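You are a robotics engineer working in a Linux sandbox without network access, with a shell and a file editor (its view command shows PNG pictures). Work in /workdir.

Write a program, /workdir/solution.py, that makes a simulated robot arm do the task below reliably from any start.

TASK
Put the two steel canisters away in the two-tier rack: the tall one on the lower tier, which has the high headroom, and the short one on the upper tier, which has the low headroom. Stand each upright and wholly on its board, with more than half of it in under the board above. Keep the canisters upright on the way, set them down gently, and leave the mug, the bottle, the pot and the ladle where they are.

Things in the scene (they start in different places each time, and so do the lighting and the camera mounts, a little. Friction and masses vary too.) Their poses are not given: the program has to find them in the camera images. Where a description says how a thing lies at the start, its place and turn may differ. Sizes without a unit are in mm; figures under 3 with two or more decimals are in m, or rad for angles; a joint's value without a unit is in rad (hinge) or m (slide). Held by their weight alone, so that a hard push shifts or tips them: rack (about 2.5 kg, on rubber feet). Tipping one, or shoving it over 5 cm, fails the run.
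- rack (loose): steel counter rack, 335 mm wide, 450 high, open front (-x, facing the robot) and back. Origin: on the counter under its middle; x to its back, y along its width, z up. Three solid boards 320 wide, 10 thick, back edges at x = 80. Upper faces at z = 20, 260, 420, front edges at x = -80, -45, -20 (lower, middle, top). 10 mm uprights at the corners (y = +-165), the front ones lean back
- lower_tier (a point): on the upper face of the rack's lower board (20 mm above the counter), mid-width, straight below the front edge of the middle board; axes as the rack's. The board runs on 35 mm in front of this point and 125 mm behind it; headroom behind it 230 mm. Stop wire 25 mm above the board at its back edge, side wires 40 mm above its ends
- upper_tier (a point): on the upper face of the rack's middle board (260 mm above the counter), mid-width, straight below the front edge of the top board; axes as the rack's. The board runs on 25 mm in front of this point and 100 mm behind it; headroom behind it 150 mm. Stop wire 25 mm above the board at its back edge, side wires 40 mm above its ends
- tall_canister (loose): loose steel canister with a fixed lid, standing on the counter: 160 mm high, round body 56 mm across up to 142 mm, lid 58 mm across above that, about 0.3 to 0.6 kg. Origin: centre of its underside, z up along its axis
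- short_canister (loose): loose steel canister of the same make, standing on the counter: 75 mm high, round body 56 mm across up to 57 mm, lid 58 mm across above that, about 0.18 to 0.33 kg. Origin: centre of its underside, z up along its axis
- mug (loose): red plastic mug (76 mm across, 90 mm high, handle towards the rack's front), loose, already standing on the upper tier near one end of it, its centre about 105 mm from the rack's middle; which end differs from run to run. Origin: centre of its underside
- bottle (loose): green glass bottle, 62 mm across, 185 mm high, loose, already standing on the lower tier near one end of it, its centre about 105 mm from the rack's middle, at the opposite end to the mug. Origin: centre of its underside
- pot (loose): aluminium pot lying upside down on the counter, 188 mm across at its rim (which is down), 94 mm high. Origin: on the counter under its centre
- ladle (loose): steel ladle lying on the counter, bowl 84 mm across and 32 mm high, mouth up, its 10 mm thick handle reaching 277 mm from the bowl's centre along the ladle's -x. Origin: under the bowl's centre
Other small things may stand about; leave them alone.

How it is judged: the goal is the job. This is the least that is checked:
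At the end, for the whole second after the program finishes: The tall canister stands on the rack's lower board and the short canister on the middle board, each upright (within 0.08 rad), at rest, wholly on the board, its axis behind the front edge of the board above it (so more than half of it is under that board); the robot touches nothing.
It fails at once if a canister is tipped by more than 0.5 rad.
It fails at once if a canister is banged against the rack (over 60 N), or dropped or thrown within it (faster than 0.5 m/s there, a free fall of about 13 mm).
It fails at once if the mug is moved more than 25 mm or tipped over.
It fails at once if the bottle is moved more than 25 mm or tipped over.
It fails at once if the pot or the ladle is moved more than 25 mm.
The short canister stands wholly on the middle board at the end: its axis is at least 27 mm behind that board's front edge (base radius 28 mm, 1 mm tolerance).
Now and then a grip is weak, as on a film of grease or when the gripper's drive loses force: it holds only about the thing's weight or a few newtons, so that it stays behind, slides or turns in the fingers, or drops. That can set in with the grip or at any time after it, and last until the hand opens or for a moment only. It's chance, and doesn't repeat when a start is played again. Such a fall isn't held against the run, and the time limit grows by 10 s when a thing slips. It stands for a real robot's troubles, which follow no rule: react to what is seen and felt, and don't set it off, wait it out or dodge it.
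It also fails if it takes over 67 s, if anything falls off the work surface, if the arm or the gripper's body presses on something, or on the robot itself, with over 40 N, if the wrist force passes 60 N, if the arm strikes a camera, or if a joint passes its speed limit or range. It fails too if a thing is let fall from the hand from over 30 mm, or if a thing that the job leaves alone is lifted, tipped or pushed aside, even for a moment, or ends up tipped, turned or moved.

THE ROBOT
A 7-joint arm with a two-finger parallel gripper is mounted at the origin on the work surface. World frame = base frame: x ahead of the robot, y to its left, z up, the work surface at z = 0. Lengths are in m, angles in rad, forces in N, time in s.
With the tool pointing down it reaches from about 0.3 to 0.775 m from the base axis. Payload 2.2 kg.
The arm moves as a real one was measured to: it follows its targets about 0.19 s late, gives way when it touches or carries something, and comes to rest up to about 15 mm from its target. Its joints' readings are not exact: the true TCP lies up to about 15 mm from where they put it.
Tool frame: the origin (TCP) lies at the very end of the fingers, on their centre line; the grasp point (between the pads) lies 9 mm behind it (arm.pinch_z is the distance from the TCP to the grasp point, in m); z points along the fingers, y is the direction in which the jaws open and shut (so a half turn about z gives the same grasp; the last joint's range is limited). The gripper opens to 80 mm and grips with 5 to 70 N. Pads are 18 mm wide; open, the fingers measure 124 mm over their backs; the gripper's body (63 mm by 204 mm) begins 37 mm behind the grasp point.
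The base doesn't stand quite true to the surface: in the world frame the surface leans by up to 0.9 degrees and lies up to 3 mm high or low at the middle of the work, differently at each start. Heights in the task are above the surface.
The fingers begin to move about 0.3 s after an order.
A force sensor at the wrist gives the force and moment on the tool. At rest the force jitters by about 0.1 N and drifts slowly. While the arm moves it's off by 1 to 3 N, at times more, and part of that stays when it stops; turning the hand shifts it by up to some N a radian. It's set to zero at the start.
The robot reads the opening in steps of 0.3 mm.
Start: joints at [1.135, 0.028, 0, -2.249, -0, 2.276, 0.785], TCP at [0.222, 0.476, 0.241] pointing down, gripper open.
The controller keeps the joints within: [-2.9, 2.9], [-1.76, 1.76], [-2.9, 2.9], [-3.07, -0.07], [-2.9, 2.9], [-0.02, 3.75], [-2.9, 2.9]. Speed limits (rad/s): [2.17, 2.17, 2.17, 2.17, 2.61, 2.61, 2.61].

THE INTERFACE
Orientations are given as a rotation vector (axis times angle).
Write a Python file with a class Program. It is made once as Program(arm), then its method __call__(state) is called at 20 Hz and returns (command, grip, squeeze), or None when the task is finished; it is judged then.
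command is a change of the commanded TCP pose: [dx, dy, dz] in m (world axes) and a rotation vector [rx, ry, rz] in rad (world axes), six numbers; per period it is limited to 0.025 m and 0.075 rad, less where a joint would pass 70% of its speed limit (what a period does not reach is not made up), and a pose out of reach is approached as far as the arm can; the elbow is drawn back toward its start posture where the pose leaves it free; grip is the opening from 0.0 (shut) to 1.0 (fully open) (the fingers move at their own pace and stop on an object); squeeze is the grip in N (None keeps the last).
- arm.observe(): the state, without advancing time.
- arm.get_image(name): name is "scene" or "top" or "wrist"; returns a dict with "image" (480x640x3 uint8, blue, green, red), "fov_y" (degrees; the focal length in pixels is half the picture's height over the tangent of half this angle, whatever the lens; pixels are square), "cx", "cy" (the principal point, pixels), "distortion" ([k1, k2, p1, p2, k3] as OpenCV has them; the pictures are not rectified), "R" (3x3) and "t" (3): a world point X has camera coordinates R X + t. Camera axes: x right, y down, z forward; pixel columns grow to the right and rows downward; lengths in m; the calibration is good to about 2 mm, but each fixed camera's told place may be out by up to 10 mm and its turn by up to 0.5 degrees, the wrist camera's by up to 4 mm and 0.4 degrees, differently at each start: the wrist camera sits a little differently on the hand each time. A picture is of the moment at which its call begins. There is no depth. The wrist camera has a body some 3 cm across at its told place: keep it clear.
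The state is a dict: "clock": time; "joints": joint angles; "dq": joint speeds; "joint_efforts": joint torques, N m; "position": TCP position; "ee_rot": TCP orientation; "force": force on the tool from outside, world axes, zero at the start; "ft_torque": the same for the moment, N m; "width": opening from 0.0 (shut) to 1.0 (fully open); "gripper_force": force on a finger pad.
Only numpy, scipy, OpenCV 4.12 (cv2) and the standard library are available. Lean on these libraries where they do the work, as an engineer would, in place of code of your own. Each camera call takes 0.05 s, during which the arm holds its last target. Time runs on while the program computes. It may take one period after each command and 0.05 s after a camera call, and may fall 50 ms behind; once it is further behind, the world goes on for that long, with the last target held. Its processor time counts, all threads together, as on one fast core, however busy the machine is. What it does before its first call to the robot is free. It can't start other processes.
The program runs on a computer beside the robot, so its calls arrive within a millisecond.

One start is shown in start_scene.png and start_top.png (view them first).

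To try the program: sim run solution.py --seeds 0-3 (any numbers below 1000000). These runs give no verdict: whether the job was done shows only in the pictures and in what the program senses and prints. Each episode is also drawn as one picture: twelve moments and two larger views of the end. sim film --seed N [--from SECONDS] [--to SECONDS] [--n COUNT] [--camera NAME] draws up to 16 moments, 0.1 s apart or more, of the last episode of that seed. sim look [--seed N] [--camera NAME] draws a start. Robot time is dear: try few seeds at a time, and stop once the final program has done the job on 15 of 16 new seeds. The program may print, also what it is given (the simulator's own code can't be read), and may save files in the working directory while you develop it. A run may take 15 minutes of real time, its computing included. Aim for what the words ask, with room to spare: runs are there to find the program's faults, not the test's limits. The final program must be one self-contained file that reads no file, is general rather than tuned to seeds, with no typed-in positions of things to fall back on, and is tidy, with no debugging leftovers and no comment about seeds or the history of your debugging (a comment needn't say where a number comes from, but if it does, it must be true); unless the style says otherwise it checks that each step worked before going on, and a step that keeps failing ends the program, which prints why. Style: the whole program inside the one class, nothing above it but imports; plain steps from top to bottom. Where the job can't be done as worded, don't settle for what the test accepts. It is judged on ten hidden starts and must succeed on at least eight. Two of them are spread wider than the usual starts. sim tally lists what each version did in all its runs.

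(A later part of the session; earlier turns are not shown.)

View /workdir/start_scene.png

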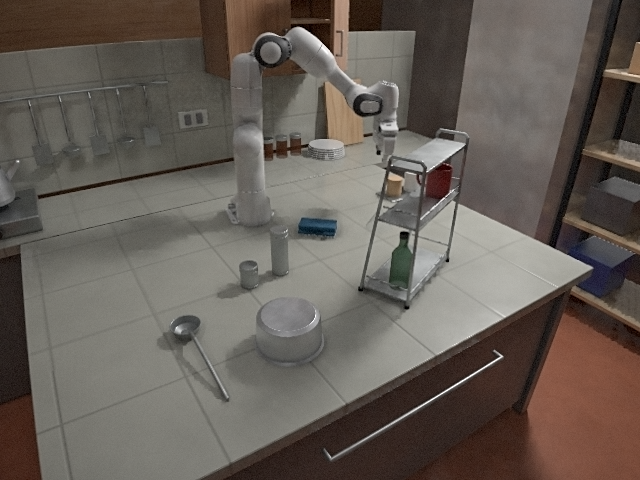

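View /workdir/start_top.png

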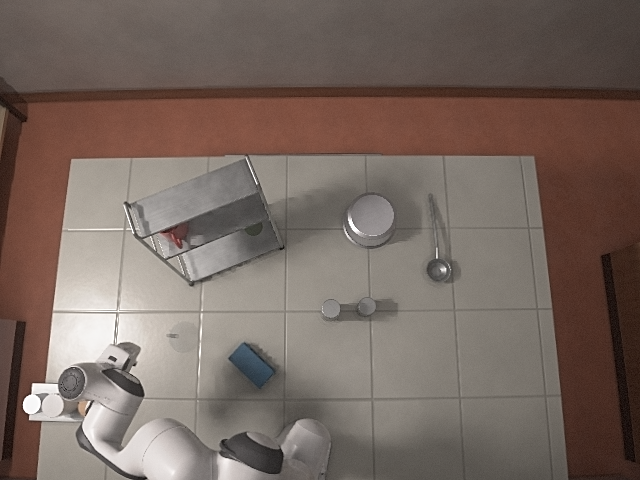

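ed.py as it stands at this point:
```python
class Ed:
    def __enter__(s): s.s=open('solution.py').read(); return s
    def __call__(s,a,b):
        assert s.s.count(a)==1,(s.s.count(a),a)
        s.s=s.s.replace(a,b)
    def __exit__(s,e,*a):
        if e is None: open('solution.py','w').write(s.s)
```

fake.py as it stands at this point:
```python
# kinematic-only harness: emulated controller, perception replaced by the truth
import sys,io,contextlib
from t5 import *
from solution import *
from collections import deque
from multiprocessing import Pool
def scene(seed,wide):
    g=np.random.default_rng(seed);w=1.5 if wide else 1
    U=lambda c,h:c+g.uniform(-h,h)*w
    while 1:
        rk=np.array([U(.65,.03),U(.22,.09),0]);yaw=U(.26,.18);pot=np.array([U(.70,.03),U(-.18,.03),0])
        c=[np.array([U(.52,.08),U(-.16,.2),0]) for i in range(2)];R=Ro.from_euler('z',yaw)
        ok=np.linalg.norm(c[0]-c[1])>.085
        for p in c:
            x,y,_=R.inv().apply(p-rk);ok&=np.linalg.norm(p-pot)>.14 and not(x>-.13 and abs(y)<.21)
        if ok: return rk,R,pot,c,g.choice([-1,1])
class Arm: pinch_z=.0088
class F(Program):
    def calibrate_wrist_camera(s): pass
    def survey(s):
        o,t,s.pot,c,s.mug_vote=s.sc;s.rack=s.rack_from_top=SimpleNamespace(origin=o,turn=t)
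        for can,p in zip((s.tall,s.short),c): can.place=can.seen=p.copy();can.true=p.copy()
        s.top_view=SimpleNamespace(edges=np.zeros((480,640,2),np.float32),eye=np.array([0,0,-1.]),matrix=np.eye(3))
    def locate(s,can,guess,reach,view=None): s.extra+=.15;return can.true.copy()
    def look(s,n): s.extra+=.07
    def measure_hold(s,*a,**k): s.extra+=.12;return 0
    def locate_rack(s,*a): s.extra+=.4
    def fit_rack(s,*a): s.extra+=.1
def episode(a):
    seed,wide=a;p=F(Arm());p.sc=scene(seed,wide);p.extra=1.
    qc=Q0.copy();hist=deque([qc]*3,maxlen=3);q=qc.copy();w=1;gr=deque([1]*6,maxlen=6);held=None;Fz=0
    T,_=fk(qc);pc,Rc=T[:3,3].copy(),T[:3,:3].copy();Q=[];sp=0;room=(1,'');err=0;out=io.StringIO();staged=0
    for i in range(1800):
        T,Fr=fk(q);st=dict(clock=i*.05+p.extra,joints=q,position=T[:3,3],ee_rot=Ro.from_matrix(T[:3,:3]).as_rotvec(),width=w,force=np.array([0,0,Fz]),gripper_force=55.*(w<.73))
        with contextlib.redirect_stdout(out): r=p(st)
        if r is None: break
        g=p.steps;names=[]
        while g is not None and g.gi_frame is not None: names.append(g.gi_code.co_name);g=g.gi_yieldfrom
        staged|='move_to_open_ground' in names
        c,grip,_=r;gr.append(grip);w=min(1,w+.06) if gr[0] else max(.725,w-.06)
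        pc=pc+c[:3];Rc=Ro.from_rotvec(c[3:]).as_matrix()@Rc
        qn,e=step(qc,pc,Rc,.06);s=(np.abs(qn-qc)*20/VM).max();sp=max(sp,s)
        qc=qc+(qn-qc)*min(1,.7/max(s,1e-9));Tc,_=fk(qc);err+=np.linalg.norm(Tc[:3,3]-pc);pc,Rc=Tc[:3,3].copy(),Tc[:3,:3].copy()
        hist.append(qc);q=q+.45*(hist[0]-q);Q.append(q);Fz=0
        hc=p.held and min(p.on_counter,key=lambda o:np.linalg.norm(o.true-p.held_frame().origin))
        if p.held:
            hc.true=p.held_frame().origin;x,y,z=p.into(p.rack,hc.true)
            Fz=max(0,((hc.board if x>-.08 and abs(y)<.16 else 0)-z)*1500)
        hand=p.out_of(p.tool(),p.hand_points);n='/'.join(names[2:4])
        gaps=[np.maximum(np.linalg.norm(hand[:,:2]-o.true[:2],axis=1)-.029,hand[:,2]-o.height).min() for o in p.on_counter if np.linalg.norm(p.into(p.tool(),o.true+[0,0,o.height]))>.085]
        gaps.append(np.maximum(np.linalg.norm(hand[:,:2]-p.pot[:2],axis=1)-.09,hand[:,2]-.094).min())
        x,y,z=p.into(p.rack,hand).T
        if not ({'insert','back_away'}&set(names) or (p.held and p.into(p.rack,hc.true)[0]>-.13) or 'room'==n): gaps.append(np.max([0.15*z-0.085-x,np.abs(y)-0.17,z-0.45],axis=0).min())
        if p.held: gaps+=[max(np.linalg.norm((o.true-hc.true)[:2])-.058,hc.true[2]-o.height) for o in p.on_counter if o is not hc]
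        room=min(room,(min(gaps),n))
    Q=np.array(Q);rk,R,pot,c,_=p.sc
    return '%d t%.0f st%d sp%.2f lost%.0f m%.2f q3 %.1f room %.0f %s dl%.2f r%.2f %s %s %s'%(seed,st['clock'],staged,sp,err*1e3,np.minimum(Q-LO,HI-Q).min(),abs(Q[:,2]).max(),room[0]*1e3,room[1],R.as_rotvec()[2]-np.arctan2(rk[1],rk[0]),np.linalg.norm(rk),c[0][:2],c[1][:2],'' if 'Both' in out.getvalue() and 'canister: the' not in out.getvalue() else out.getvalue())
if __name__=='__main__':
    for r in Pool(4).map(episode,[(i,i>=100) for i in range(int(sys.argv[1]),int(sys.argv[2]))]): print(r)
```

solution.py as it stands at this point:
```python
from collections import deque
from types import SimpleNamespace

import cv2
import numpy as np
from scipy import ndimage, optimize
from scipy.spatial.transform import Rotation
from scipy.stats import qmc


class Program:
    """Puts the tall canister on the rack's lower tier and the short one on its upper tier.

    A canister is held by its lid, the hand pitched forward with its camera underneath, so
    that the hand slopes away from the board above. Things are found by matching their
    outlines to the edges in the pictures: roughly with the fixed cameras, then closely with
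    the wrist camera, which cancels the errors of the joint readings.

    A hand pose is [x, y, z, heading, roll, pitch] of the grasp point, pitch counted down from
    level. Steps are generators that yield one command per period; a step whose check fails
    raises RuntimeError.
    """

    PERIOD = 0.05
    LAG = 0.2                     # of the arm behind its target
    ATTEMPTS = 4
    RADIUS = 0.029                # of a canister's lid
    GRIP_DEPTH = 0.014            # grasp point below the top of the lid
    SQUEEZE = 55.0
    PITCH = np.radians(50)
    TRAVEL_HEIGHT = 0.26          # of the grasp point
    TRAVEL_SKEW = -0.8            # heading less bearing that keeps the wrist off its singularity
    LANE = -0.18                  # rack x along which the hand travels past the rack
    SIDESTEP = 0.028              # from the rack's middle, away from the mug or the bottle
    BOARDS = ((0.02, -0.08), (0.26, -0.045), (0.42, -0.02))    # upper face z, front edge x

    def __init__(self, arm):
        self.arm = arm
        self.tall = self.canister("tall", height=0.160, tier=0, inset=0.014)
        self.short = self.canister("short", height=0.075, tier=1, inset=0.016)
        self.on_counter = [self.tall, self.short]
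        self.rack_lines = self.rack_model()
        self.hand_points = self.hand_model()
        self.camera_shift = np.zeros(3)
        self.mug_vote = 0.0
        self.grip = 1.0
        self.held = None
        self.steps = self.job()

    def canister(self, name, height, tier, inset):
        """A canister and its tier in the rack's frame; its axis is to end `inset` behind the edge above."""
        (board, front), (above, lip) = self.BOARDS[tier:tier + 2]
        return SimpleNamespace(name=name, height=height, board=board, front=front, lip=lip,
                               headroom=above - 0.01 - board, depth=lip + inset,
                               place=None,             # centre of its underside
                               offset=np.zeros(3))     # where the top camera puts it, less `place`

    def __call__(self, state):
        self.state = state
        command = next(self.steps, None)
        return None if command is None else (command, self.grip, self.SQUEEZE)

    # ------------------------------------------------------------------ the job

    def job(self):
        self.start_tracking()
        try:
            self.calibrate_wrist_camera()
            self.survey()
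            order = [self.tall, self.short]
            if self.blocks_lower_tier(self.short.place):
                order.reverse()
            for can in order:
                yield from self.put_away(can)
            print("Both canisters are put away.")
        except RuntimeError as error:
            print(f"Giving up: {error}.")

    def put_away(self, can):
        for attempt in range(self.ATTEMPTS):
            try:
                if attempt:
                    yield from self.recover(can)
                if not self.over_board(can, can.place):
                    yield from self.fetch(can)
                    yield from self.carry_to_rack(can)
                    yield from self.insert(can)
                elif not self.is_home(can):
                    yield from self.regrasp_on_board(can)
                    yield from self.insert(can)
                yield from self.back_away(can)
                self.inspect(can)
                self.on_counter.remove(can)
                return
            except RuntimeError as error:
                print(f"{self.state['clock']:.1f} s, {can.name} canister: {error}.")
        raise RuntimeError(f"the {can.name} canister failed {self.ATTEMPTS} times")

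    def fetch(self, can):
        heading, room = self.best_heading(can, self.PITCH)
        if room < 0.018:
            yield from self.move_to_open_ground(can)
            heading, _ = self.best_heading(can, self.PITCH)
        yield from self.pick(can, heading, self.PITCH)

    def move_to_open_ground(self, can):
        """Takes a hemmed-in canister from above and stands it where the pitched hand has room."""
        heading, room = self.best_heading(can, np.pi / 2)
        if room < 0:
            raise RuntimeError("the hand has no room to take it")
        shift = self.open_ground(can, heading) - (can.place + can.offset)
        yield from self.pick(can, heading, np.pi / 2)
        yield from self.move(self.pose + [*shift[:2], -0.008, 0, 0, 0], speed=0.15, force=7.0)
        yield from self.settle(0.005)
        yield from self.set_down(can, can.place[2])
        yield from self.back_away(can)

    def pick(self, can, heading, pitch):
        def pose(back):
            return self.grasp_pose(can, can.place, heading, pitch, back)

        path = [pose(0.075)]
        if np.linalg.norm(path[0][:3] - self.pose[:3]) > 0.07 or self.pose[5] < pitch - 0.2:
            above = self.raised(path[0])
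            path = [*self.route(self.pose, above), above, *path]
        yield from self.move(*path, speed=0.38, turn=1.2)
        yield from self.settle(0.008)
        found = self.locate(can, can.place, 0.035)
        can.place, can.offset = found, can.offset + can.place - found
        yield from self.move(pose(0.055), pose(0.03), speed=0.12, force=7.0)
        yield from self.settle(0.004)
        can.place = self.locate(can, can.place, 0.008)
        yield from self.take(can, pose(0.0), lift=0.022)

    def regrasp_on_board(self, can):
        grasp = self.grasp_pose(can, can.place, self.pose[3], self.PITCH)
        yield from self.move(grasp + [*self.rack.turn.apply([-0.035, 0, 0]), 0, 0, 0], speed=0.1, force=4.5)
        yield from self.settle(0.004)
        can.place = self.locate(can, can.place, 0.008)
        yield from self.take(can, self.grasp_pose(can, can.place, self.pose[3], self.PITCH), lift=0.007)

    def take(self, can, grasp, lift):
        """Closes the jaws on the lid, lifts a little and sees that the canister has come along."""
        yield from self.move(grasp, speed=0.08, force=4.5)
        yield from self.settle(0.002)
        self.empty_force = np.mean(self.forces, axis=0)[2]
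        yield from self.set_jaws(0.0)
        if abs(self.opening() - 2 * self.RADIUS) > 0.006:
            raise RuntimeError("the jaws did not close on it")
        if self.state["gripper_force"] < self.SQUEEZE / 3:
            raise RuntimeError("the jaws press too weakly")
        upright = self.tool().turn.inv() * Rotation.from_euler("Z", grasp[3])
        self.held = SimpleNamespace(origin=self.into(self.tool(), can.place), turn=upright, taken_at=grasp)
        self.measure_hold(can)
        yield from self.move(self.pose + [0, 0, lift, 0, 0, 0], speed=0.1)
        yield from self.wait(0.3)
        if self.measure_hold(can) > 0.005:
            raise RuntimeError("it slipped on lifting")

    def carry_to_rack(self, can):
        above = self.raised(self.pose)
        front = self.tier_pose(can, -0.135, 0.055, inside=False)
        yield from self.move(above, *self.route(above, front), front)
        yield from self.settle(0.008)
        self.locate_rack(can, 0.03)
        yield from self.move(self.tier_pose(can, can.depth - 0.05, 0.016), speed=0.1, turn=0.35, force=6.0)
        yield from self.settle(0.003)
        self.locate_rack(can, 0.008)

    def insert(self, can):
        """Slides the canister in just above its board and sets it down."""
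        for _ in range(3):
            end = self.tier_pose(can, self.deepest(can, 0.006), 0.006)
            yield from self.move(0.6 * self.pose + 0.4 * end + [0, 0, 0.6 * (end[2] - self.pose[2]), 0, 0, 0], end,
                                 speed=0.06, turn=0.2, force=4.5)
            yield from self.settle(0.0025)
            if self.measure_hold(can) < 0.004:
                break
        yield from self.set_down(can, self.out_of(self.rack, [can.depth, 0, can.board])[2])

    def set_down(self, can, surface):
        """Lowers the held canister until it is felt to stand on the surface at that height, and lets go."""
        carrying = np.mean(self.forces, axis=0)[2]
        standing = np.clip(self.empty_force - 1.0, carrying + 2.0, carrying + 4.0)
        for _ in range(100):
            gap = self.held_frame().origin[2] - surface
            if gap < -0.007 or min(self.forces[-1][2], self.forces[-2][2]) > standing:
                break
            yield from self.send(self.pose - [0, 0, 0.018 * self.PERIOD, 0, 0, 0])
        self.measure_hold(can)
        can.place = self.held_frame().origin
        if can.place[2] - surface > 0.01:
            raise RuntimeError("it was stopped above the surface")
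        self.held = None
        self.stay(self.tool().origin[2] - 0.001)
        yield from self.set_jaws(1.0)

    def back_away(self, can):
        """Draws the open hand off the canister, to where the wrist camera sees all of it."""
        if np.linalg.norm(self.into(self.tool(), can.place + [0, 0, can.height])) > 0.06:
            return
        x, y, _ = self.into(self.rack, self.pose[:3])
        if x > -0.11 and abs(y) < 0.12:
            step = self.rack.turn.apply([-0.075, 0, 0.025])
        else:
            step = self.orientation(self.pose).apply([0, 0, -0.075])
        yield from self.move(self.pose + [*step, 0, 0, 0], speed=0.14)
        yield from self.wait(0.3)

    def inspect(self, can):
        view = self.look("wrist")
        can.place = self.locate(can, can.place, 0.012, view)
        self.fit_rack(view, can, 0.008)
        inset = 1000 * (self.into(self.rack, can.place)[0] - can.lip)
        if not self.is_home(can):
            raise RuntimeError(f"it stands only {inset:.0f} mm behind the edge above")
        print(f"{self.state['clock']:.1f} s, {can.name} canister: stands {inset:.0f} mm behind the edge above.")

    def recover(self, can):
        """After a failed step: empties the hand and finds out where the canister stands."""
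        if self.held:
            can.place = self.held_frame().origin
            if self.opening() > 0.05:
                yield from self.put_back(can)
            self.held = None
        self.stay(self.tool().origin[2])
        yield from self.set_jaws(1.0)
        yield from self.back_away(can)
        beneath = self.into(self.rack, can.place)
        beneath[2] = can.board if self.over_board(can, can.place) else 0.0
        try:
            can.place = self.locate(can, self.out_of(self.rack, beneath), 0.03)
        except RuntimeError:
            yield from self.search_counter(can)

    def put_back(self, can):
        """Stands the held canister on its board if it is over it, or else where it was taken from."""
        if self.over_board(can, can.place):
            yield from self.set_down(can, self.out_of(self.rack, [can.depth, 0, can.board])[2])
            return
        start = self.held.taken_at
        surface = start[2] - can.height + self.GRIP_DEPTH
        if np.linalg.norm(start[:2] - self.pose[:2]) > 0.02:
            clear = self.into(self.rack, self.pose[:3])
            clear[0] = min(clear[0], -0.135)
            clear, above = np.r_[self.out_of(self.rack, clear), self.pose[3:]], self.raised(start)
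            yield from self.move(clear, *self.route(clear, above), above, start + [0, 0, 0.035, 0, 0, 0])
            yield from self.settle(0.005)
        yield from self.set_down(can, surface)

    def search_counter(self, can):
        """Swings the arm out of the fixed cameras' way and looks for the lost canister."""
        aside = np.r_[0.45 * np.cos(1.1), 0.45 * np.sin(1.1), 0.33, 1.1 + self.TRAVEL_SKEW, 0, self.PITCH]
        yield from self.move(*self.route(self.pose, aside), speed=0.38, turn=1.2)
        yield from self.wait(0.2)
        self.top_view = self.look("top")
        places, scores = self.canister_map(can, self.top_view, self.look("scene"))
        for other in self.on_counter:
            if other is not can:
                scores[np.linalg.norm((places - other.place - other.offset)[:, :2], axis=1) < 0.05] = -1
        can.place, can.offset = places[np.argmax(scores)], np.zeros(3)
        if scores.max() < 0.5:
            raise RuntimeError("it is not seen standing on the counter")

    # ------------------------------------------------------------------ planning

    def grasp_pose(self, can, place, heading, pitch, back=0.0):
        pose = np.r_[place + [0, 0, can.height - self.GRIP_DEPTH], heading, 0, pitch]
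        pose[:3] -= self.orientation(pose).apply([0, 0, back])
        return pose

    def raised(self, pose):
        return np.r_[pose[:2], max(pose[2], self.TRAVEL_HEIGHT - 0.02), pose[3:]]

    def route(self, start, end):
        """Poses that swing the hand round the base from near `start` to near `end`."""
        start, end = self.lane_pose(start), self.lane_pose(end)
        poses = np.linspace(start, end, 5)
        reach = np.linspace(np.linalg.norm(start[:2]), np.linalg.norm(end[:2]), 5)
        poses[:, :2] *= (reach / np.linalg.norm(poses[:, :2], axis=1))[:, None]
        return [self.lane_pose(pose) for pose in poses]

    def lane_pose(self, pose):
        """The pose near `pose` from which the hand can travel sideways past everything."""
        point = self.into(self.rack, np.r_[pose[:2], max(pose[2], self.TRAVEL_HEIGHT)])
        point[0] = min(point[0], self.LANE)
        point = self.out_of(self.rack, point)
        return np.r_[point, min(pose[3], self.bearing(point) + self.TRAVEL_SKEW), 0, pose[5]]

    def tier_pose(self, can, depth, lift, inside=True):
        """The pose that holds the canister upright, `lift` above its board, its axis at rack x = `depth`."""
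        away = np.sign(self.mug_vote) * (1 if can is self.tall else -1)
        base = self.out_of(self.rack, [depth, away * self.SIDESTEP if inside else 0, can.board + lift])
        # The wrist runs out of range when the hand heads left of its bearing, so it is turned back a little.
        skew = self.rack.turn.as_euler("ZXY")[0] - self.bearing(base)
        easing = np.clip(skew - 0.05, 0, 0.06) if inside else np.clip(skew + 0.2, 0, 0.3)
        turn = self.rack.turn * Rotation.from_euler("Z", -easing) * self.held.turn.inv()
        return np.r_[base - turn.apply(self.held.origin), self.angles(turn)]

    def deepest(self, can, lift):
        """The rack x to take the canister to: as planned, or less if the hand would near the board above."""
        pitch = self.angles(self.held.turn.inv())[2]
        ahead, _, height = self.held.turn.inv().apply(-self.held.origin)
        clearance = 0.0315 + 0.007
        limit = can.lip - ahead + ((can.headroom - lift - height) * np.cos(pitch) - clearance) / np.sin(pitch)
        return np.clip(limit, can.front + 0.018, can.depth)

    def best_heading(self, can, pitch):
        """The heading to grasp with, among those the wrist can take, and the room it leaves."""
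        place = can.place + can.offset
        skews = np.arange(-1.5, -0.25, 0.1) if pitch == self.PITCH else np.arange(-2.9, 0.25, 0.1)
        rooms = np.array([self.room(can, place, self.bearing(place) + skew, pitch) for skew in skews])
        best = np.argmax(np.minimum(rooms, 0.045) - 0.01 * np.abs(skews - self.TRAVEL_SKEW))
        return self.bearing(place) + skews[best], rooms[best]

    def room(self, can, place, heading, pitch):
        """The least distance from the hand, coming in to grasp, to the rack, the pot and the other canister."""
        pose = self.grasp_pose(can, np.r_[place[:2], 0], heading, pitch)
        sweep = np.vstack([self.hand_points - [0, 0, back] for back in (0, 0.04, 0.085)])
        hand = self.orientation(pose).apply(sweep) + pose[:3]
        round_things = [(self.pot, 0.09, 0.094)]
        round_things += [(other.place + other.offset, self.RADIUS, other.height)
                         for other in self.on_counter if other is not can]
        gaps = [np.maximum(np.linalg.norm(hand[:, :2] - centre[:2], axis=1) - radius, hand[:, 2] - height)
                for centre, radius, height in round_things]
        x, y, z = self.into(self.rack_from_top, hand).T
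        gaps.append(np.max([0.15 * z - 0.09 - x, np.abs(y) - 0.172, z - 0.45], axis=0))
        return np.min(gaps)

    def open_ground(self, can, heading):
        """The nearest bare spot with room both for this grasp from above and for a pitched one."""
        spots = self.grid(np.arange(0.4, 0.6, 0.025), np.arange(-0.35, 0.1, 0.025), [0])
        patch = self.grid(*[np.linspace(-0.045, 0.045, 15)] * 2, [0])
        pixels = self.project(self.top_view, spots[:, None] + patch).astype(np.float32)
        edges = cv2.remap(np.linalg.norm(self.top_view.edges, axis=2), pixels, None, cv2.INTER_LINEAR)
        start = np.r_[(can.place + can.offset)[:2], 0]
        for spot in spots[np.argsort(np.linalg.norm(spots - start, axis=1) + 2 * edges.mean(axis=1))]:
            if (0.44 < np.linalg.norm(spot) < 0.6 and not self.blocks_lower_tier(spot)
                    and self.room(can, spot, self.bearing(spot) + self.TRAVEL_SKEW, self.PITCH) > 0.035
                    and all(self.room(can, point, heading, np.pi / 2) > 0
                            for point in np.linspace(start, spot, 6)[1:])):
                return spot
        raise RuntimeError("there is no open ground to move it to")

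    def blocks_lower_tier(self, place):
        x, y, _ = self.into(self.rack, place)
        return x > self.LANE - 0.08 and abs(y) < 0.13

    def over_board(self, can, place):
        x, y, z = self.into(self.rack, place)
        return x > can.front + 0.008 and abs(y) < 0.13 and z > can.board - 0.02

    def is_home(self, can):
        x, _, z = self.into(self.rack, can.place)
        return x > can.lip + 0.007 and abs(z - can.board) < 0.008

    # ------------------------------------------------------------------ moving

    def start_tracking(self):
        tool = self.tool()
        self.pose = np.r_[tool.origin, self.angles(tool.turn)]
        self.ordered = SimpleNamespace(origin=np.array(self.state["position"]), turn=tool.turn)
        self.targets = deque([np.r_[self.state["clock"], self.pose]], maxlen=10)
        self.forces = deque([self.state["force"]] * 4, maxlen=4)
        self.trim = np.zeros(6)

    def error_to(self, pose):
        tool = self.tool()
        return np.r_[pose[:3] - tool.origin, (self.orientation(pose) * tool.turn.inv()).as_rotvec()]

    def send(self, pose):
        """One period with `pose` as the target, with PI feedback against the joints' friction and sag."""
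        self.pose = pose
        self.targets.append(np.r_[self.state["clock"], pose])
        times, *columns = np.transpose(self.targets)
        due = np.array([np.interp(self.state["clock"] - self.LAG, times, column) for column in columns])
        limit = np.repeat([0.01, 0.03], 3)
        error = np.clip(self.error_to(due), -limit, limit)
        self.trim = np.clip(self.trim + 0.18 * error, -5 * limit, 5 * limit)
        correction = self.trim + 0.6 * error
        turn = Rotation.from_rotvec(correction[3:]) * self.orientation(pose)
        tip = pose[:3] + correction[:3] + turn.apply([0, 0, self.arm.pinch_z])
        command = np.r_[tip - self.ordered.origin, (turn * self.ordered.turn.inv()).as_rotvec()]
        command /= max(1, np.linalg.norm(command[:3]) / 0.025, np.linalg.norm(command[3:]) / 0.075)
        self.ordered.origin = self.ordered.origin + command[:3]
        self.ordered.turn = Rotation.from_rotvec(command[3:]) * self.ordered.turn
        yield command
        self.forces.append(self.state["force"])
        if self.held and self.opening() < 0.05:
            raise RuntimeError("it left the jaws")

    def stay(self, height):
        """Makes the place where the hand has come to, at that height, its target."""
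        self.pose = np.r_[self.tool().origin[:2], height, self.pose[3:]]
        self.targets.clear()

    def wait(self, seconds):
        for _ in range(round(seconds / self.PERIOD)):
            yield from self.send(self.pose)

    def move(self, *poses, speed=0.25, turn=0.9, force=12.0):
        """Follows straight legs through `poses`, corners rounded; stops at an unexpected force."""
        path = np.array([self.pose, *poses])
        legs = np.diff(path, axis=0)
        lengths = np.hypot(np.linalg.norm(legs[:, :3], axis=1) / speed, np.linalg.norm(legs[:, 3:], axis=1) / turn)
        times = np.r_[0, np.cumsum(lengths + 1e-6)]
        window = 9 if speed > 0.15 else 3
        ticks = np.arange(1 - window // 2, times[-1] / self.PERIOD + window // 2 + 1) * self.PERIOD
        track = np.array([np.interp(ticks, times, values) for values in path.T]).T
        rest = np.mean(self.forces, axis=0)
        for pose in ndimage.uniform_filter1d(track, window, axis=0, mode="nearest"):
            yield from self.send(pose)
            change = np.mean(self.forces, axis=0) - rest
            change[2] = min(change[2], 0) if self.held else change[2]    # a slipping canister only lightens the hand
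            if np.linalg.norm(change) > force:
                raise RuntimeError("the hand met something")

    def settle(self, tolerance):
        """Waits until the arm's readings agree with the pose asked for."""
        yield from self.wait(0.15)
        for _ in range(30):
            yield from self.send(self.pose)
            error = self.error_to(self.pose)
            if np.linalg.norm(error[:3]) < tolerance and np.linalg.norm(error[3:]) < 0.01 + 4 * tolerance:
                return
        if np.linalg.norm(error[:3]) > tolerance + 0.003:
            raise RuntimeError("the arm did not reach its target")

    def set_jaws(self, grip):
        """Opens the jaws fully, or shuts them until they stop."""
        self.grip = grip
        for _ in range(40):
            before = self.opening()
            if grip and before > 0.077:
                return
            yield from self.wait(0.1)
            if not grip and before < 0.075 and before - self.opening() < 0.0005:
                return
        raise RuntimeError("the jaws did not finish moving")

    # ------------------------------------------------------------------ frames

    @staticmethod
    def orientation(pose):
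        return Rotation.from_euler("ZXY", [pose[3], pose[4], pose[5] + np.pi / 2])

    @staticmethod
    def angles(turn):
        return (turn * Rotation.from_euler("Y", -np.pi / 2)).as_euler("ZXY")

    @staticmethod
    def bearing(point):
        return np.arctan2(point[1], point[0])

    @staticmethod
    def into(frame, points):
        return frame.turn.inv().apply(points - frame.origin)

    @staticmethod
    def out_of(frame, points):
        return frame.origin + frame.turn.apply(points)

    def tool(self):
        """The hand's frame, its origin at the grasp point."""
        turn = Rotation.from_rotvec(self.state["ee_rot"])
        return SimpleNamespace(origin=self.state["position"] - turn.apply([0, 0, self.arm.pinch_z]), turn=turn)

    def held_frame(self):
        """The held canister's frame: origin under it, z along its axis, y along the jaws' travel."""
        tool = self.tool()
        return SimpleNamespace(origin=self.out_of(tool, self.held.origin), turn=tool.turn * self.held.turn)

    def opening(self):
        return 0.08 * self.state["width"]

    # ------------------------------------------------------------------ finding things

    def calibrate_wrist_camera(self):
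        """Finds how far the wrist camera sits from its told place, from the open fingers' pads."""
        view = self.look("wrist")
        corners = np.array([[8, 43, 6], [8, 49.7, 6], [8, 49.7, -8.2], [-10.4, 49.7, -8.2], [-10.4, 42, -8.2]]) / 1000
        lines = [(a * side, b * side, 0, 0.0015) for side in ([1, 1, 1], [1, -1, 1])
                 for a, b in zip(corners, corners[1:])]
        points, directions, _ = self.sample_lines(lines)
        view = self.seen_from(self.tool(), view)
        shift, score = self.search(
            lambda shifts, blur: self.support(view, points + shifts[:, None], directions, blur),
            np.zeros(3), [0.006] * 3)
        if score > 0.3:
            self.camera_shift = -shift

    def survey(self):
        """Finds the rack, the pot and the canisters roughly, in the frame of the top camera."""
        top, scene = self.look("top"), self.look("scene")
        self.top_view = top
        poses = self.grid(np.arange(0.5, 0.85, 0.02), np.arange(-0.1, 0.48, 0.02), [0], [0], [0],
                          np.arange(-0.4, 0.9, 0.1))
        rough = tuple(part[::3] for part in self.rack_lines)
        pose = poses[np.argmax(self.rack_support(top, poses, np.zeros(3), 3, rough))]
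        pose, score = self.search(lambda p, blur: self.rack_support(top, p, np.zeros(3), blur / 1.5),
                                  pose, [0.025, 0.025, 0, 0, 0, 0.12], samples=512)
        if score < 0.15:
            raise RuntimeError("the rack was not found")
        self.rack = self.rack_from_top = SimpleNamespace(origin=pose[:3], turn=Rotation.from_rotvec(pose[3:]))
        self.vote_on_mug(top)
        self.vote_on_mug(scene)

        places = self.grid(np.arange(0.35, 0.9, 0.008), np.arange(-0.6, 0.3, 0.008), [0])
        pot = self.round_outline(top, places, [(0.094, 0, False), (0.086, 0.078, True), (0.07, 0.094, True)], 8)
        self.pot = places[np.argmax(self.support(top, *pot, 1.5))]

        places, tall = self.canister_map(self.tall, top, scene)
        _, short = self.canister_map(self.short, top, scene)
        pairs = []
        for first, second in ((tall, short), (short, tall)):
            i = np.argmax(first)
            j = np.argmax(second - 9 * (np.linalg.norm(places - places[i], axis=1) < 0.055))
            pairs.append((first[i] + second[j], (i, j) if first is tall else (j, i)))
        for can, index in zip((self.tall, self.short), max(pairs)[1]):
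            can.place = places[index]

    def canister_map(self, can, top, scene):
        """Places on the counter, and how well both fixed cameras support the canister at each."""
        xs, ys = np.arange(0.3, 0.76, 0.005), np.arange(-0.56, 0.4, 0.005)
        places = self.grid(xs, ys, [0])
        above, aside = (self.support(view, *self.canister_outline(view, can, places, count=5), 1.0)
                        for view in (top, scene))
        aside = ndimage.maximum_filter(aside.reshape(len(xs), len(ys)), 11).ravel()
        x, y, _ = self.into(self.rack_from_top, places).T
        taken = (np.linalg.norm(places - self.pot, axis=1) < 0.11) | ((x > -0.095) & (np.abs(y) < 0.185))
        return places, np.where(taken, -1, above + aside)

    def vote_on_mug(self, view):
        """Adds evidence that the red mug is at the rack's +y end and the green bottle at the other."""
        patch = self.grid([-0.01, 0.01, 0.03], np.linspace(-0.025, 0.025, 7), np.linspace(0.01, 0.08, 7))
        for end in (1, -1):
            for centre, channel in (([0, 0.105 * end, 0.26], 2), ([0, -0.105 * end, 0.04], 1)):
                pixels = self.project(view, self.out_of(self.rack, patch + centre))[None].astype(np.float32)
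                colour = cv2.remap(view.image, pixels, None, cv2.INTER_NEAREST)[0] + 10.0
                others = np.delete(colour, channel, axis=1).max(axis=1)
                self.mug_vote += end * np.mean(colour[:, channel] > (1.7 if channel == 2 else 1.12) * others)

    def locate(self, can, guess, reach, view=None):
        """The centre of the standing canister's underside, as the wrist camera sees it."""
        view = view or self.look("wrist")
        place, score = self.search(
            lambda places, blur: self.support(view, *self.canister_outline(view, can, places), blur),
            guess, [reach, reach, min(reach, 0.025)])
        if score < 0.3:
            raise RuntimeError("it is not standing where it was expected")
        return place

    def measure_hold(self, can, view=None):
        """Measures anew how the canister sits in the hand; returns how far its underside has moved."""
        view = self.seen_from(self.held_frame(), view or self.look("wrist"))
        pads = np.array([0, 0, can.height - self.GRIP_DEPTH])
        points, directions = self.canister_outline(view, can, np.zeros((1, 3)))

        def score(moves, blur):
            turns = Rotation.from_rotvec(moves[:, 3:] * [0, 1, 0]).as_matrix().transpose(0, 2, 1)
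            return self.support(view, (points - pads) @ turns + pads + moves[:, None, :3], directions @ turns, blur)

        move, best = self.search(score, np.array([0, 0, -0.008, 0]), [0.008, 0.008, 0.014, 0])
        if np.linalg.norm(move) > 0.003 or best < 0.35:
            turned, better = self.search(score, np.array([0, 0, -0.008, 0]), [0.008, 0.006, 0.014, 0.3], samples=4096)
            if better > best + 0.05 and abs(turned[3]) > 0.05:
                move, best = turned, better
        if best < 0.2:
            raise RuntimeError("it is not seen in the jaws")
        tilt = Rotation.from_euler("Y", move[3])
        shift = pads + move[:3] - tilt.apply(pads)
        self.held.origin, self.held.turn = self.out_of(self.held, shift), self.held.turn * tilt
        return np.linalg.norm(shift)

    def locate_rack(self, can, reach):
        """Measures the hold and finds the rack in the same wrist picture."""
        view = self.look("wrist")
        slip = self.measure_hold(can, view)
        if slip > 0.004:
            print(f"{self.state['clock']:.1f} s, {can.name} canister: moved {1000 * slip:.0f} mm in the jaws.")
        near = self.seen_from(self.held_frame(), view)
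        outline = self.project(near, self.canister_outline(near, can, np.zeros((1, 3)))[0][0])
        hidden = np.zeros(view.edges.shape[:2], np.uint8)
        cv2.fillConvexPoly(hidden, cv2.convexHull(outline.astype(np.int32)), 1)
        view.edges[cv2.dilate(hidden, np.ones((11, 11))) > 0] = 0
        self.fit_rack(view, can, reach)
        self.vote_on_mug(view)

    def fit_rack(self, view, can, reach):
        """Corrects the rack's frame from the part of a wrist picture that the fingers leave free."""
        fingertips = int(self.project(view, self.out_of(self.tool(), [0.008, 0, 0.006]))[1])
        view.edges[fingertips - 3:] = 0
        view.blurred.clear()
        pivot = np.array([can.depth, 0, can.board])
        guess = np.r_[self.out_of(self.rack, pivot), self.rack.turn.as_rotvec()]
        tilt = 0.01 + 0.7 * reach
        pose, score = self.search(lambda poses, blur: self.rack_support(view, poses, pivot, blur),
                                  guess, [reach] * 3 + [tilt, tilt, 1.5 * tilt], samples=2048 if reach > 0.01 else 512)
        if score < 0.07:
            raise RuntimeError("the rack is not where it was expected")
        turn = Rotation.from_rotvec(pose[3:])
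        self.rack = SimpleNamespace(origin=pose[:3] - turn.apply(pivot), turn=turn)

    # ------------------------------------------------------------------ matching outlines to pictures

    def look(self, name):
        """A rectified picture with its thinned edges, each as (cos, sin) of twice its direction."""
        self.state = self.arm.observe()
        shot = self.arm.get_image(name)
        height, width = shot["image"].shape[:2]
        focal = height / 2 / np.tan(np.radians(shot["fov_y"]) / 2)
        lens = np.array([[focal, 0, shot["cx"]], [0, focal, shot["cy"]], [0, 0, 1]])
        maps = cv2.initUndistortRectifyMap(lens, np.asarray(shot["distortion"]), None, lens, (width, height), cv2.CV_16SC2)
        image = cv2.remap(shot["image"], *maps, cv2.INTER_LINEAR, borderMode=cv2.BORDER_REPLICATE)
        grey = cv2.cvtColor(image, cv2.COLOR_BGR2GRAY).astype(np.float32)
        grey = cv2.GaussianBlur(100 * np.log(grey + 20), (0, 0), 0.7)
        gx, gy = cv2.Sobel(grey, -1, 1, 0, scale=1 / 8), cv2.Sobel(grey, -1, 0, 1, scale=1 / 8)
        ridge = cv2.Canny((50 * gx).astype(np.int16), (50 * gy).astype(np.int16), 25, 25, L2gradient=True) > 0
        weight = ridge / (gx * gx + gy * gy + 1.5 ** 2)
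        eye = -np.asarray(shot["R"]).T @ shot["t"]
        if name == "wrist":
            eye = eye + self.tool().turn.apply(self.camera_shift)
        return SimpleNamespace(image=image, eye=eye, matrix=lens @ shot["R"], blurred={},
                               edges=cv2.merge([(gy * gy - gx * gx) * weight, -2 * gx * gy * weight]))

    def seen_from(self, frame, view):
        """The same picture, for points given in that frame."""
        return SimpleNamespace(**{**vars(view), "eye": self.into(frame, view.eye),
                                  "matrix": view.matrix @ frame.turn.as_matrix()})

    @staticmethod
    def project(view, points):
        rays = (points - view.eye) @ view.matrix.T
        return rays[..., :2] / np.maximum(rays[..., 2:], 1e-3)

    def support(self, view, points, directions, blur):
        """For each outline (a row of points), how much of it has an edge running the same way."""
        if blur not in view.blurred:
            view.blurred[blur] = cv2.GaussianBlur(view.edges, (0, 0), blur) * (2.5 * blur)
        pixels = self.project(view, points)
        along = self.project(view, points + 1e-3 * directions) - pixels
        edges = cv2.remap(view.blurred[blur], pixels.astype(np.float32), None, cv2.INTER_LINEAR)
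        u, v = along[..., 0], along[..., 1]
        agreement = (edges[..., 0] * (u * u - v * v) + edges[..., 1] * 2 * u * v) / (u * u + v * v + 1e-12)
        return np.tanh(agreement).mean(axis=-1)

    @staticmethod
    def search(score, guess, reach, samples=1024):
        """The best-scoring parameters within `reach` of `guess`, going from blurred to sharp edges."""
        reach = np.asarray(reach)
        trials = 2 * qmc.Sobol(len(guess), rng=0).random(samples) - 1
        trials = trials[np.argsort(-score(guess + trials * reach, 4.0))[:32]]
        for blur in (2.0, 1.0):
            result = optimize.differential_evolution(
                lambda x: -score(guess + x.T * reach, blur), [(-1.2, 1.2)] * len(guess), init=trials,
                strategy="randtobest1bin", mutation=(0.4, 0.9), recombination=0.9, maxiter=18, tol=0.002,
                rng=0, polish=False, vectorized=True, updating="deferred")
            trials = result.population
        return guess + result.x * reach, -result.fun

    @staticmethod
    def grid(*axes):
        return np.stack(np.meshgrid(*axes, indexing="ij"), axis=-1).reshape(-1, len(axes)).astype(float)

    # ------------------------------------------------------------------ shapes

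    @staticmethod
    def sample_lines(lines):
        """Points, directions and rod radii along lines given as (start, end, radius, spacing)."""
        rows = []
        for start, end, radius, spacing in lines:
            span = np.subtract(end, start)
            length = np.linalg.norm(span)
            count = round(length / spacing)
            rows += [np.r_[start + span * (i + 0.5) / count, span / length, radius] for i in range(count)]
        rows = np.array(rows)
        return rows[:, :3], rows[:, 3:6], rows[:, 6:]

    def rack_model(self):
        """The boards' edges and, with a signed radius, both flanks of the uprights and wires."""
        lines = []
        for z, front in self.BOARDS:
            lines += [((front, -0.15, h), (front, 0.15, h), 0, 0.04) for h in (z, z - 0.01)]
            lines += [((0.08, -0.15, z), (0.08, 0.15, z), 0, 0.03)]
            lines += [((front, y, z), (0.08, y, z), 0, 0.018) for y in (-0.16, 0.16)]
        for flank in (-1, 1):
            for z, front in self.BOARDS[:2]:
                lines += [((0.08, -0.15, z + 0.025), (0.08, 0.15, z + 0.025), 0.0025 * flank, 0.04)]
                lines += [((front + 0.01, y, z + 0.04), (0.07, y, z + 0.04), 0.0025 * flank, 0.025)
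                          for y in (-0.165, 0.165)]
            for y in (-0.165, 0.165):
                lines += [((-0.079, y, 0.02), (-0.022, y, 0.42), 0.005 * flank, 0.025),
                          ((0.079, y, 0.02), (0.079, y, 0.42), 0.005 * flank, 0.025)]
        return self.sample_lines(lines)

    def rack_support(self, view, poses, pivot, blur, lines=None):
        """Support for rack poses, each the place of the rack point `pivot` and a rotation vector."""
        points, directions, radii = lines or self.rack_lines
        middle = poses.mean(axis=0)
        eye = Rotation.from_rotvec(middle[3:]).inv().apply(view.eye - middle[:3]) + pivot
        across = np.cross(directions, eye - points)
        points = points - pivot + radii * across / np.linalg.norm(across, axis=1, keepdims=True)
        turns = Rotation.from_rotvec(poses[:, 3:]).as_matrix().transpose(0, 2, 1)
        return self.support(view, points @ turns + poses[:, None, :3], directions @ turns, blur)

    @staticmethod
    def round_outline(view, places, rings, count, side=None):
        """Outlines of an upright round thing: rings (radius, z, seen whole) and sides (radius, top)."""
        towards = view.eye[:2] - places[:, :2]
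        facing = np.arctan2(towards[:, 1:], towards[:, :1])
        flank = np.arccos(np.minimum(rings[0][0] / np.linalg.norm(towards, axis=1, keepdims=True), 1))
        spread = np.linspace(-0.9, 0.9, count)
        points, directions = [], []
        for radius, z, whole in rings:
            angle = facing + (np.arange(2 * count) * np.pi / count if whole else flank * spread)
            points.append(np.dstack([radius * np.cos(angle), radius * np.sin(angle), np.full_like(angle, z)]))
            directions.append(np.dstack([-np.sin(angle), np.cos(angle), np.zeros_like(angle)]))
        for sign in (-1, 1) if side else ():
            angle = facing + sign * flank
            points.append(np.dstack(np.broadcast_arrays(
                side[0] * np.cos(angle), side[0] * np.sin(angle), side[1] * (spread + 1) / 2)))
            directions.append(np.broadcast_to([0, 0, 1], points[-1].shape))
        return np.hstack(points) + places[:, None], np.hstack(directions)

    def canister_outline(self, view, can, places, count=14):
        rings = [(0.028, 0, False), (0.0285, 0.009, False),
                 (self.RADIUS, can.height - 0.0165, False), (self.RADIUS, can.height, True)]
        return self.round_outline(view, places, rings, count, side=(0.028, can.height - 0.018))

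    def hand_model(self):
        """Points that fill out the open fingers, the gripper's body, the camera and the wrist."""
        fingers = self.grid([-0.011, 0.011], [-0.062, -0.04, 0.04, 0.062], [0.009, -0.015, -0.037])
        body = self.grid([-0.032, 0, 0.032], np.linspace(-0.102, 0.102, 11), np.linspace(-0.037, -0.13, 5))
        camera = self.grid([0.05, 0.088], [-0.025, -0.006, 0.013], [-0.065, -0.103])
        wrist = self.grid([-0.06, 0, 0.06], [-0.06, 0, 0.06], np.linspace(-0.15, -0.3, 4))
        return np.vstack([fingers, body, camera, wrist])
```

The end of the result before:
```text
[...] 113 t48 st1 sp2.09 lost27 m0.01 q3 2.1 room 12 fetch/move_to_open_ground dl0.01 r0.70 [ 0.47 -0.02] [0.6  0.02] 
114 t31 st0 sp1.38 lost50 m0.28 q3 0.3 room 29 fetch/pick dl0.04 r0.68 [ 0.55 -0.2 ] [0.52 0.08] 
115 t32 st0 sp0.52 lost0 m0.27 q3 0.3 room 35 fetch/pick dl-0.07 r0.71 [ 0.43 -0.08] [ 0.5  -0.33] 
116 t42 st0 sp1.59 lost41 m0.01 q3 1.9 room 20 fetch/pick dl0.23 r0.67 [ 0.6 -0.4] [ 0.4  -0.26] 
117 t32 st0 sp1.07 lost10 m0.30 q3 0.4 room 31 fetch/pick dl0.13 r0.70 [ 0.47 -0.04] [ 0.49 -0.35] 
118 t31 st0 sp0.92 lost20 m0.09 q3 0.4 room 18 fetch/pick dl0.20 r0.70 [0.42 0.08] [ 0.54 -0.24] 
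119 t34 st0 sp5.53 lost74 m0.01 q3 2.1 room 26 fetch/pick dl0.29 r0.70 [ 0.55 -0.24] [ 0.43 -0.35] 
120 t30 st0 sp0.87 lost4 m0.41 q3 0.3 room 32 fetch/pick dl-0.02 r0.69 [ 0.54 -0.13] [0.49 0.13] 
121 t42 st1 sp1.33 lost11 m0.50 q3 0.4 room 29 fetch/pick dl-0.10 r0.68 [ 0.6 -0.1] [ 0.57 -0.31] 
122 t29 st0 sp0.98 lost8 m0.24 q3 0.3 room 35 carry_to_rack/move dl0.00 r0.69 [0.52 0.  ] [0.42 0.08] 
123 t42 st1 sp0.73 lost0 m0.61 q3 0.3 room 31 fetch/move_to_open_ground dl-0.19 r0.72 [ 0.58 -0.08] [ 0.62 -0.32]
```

```bash
cd /workdir; python3 - <<'E'
from ed import Ed
with Ed() as rep:
  rep('''            step = self.rack.turn.apply([-0.075, 0, 0.025])
        else:
            step = self.orientation(self.pose).apply([0, 0, -0.075])
        yield from self.move(self.pose + [*step, 0, 0, 0], speed=0.14)
''','''            step = self.rack.turn.apply([-0.075, 0, 0.025])
            easing = np.clip(self.pose[3] - self.bearing(self.pose) + 0.3, 0, 0.35)
        else:
            step, easing = self.orientation(self.pose).apply([0, 0, -0.075]), 0
        yield from self.move(self.pose + [*0.3 * step, 0, 0, 0], self.pose + [*step, -easing, 0, 0], speed=0.14, turn=0.5)
''')
d=open('fake.py').read()
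d=d.replace("sp=max(sp,s)","spn='/'.join(names[2:5])+' %.1f'%st['clock'] if s>sp else spn;sp=max(sp,s)").replace("Q=[];sp=0","Q=[];spn='';sp=0").replace("'%d t%.0f","spn+' | %d t%.0f".replace("spn+'","spn.ljust(45)+'")).replace("[(i,i>=100) for i in range(int(sys.argv[1]),int(sys.argv[2]))]","[(i,i>=100) for i in eval(sys.argv[1])]")
open('fake.py','w').write(d)
E
export OMP_NUM_THREADS=1; python3 fake.py "[2,3,4,6,14,15,100,101,103,111,113,114,116,118,119,121]" 2>&1 | cut -c1-150
```

```text
back_away/move/send 32.5                      | 2 t33 st0 sp0.80 lost1 m0.28 q3 0.4 room 11 fetch/pick dl0.09 r0.66 [ 0.56 -0.28] [ 0.45 -0.25] 
back_away/move/send 30.2                      | 3 t31 st0 sp0.81 lost2 m0.18 q3 0.4 room 11 fetch/pick dl0.10 r0.65 [ 0.51 -0.17] [ 0.47 -0.07] 
back_away/move/send 32.7                      | 4 t34 st0 sp0.82 lost4 m0.11 q3 0.5 room 11 fetch/pick dl0.16 r0.65 [ 0.56 -0.34] [ 0.59 -0.15] 
fetch/pick/move 26.5                          | 6 t41 st1 sp1.10 lost8 m0.35 q3 0.3 room 15 fetch/move_to_open_ground dl0.01 r0.70 [ 0.52 -0.06] [ 0.5
fetch/pick/move 18.1                          | 14 t32 st0 sp0.93 lost17 m0.31 q3 0.3 room 17 fetch/pick dl0.05 r0.70 [ 0.53 -0.06] [ 0.55 -0.17] 
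fetch/pick/move 18.1                          | 15 t32 st0 sp0.99 lost26 m0.37 q3 0.3 room 27 fetch/pick dl-0.19 r0.72 [ 0.46 -0.07] [ 0.5  -0.18] 
carry_to_rack/move/send 25.8                  | 100 t31 st0 sp1.86 lost26 m0.01 q3 0.5 room 11 fetch/pick dl0.22 r0.71 [0.48 0.06] [ 0.59 -0.05] 
fetch/pick/move 25.2                          | 101 t42 st1 sp1.50 lost18 m0.35 q3 0.4 room 6 fetch/move_to_open_ground dl0.00 r0.69 [0.46 0.04] [ 0.6
fetch/pick/move 27.5                          | 103 t42 st1 sp1.43 lost14 m0.31 q3 0.5 room 24 fetch/move_to_open_ground dl-0.15 r0.62 [ 0.46 -0.18] [
fetch/pick/move 25.9                          | 111 t40 st1 sp1.09 lost9 m0.07 q3 0.5 room 12 fetch/move_to_open_ground dl0.06 r0.63 [0.43 0.02] [ 0.6
fetch/pick/move 26.3                          | 113 t48 st1 sp2.09 lost27 m0.01 q3 2.1 room 12 fetch/move_to_open_ground dl0.01 r0.70 [ 0.47 -0.02] [0
fetch/pick/move 3.6                           | 114 t31 st0 sp0.98 lost26 m0.28 q3 0.3 room 9 fetch/pick dl0.04 r0.68 [ 0.55 -0.2 ] [0.52 0.08] 
carry_to_rack/move/send 29.1                  | 116 t34 st0 sp3.38 lost32 m0.02 q3 2.1 room 11 fetch/pick dl0.23 r0.67 [ 0.6 -0.4] [ 0.4  -0.26] 
fetch/pick/move 17.6                          | 118 t32 st0 sp0.95 lost16 m0.09 q3 0.3 room 11 fetch/pick dl0.20 r0.70 [0.42 0.08] [ 0.54 -0.24] 
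carry_to_rack/move/send 28.5                  | 119 t35 st0 sp5.53 lost74 m0.01 q3 2.1 room 11 fetch/pick dl0.29 r0.70 [ 0.55 -0.24] [ 0.43 -0.35] 
fetch/pick/move 27.8                          | 121 t43 st1 sp1.32 lost10 m0.50 q3 0.4 room 21 fetch/move_to_open_ground dl-0.10 r0.68 [ 0.6 -0.1] [ 0
```

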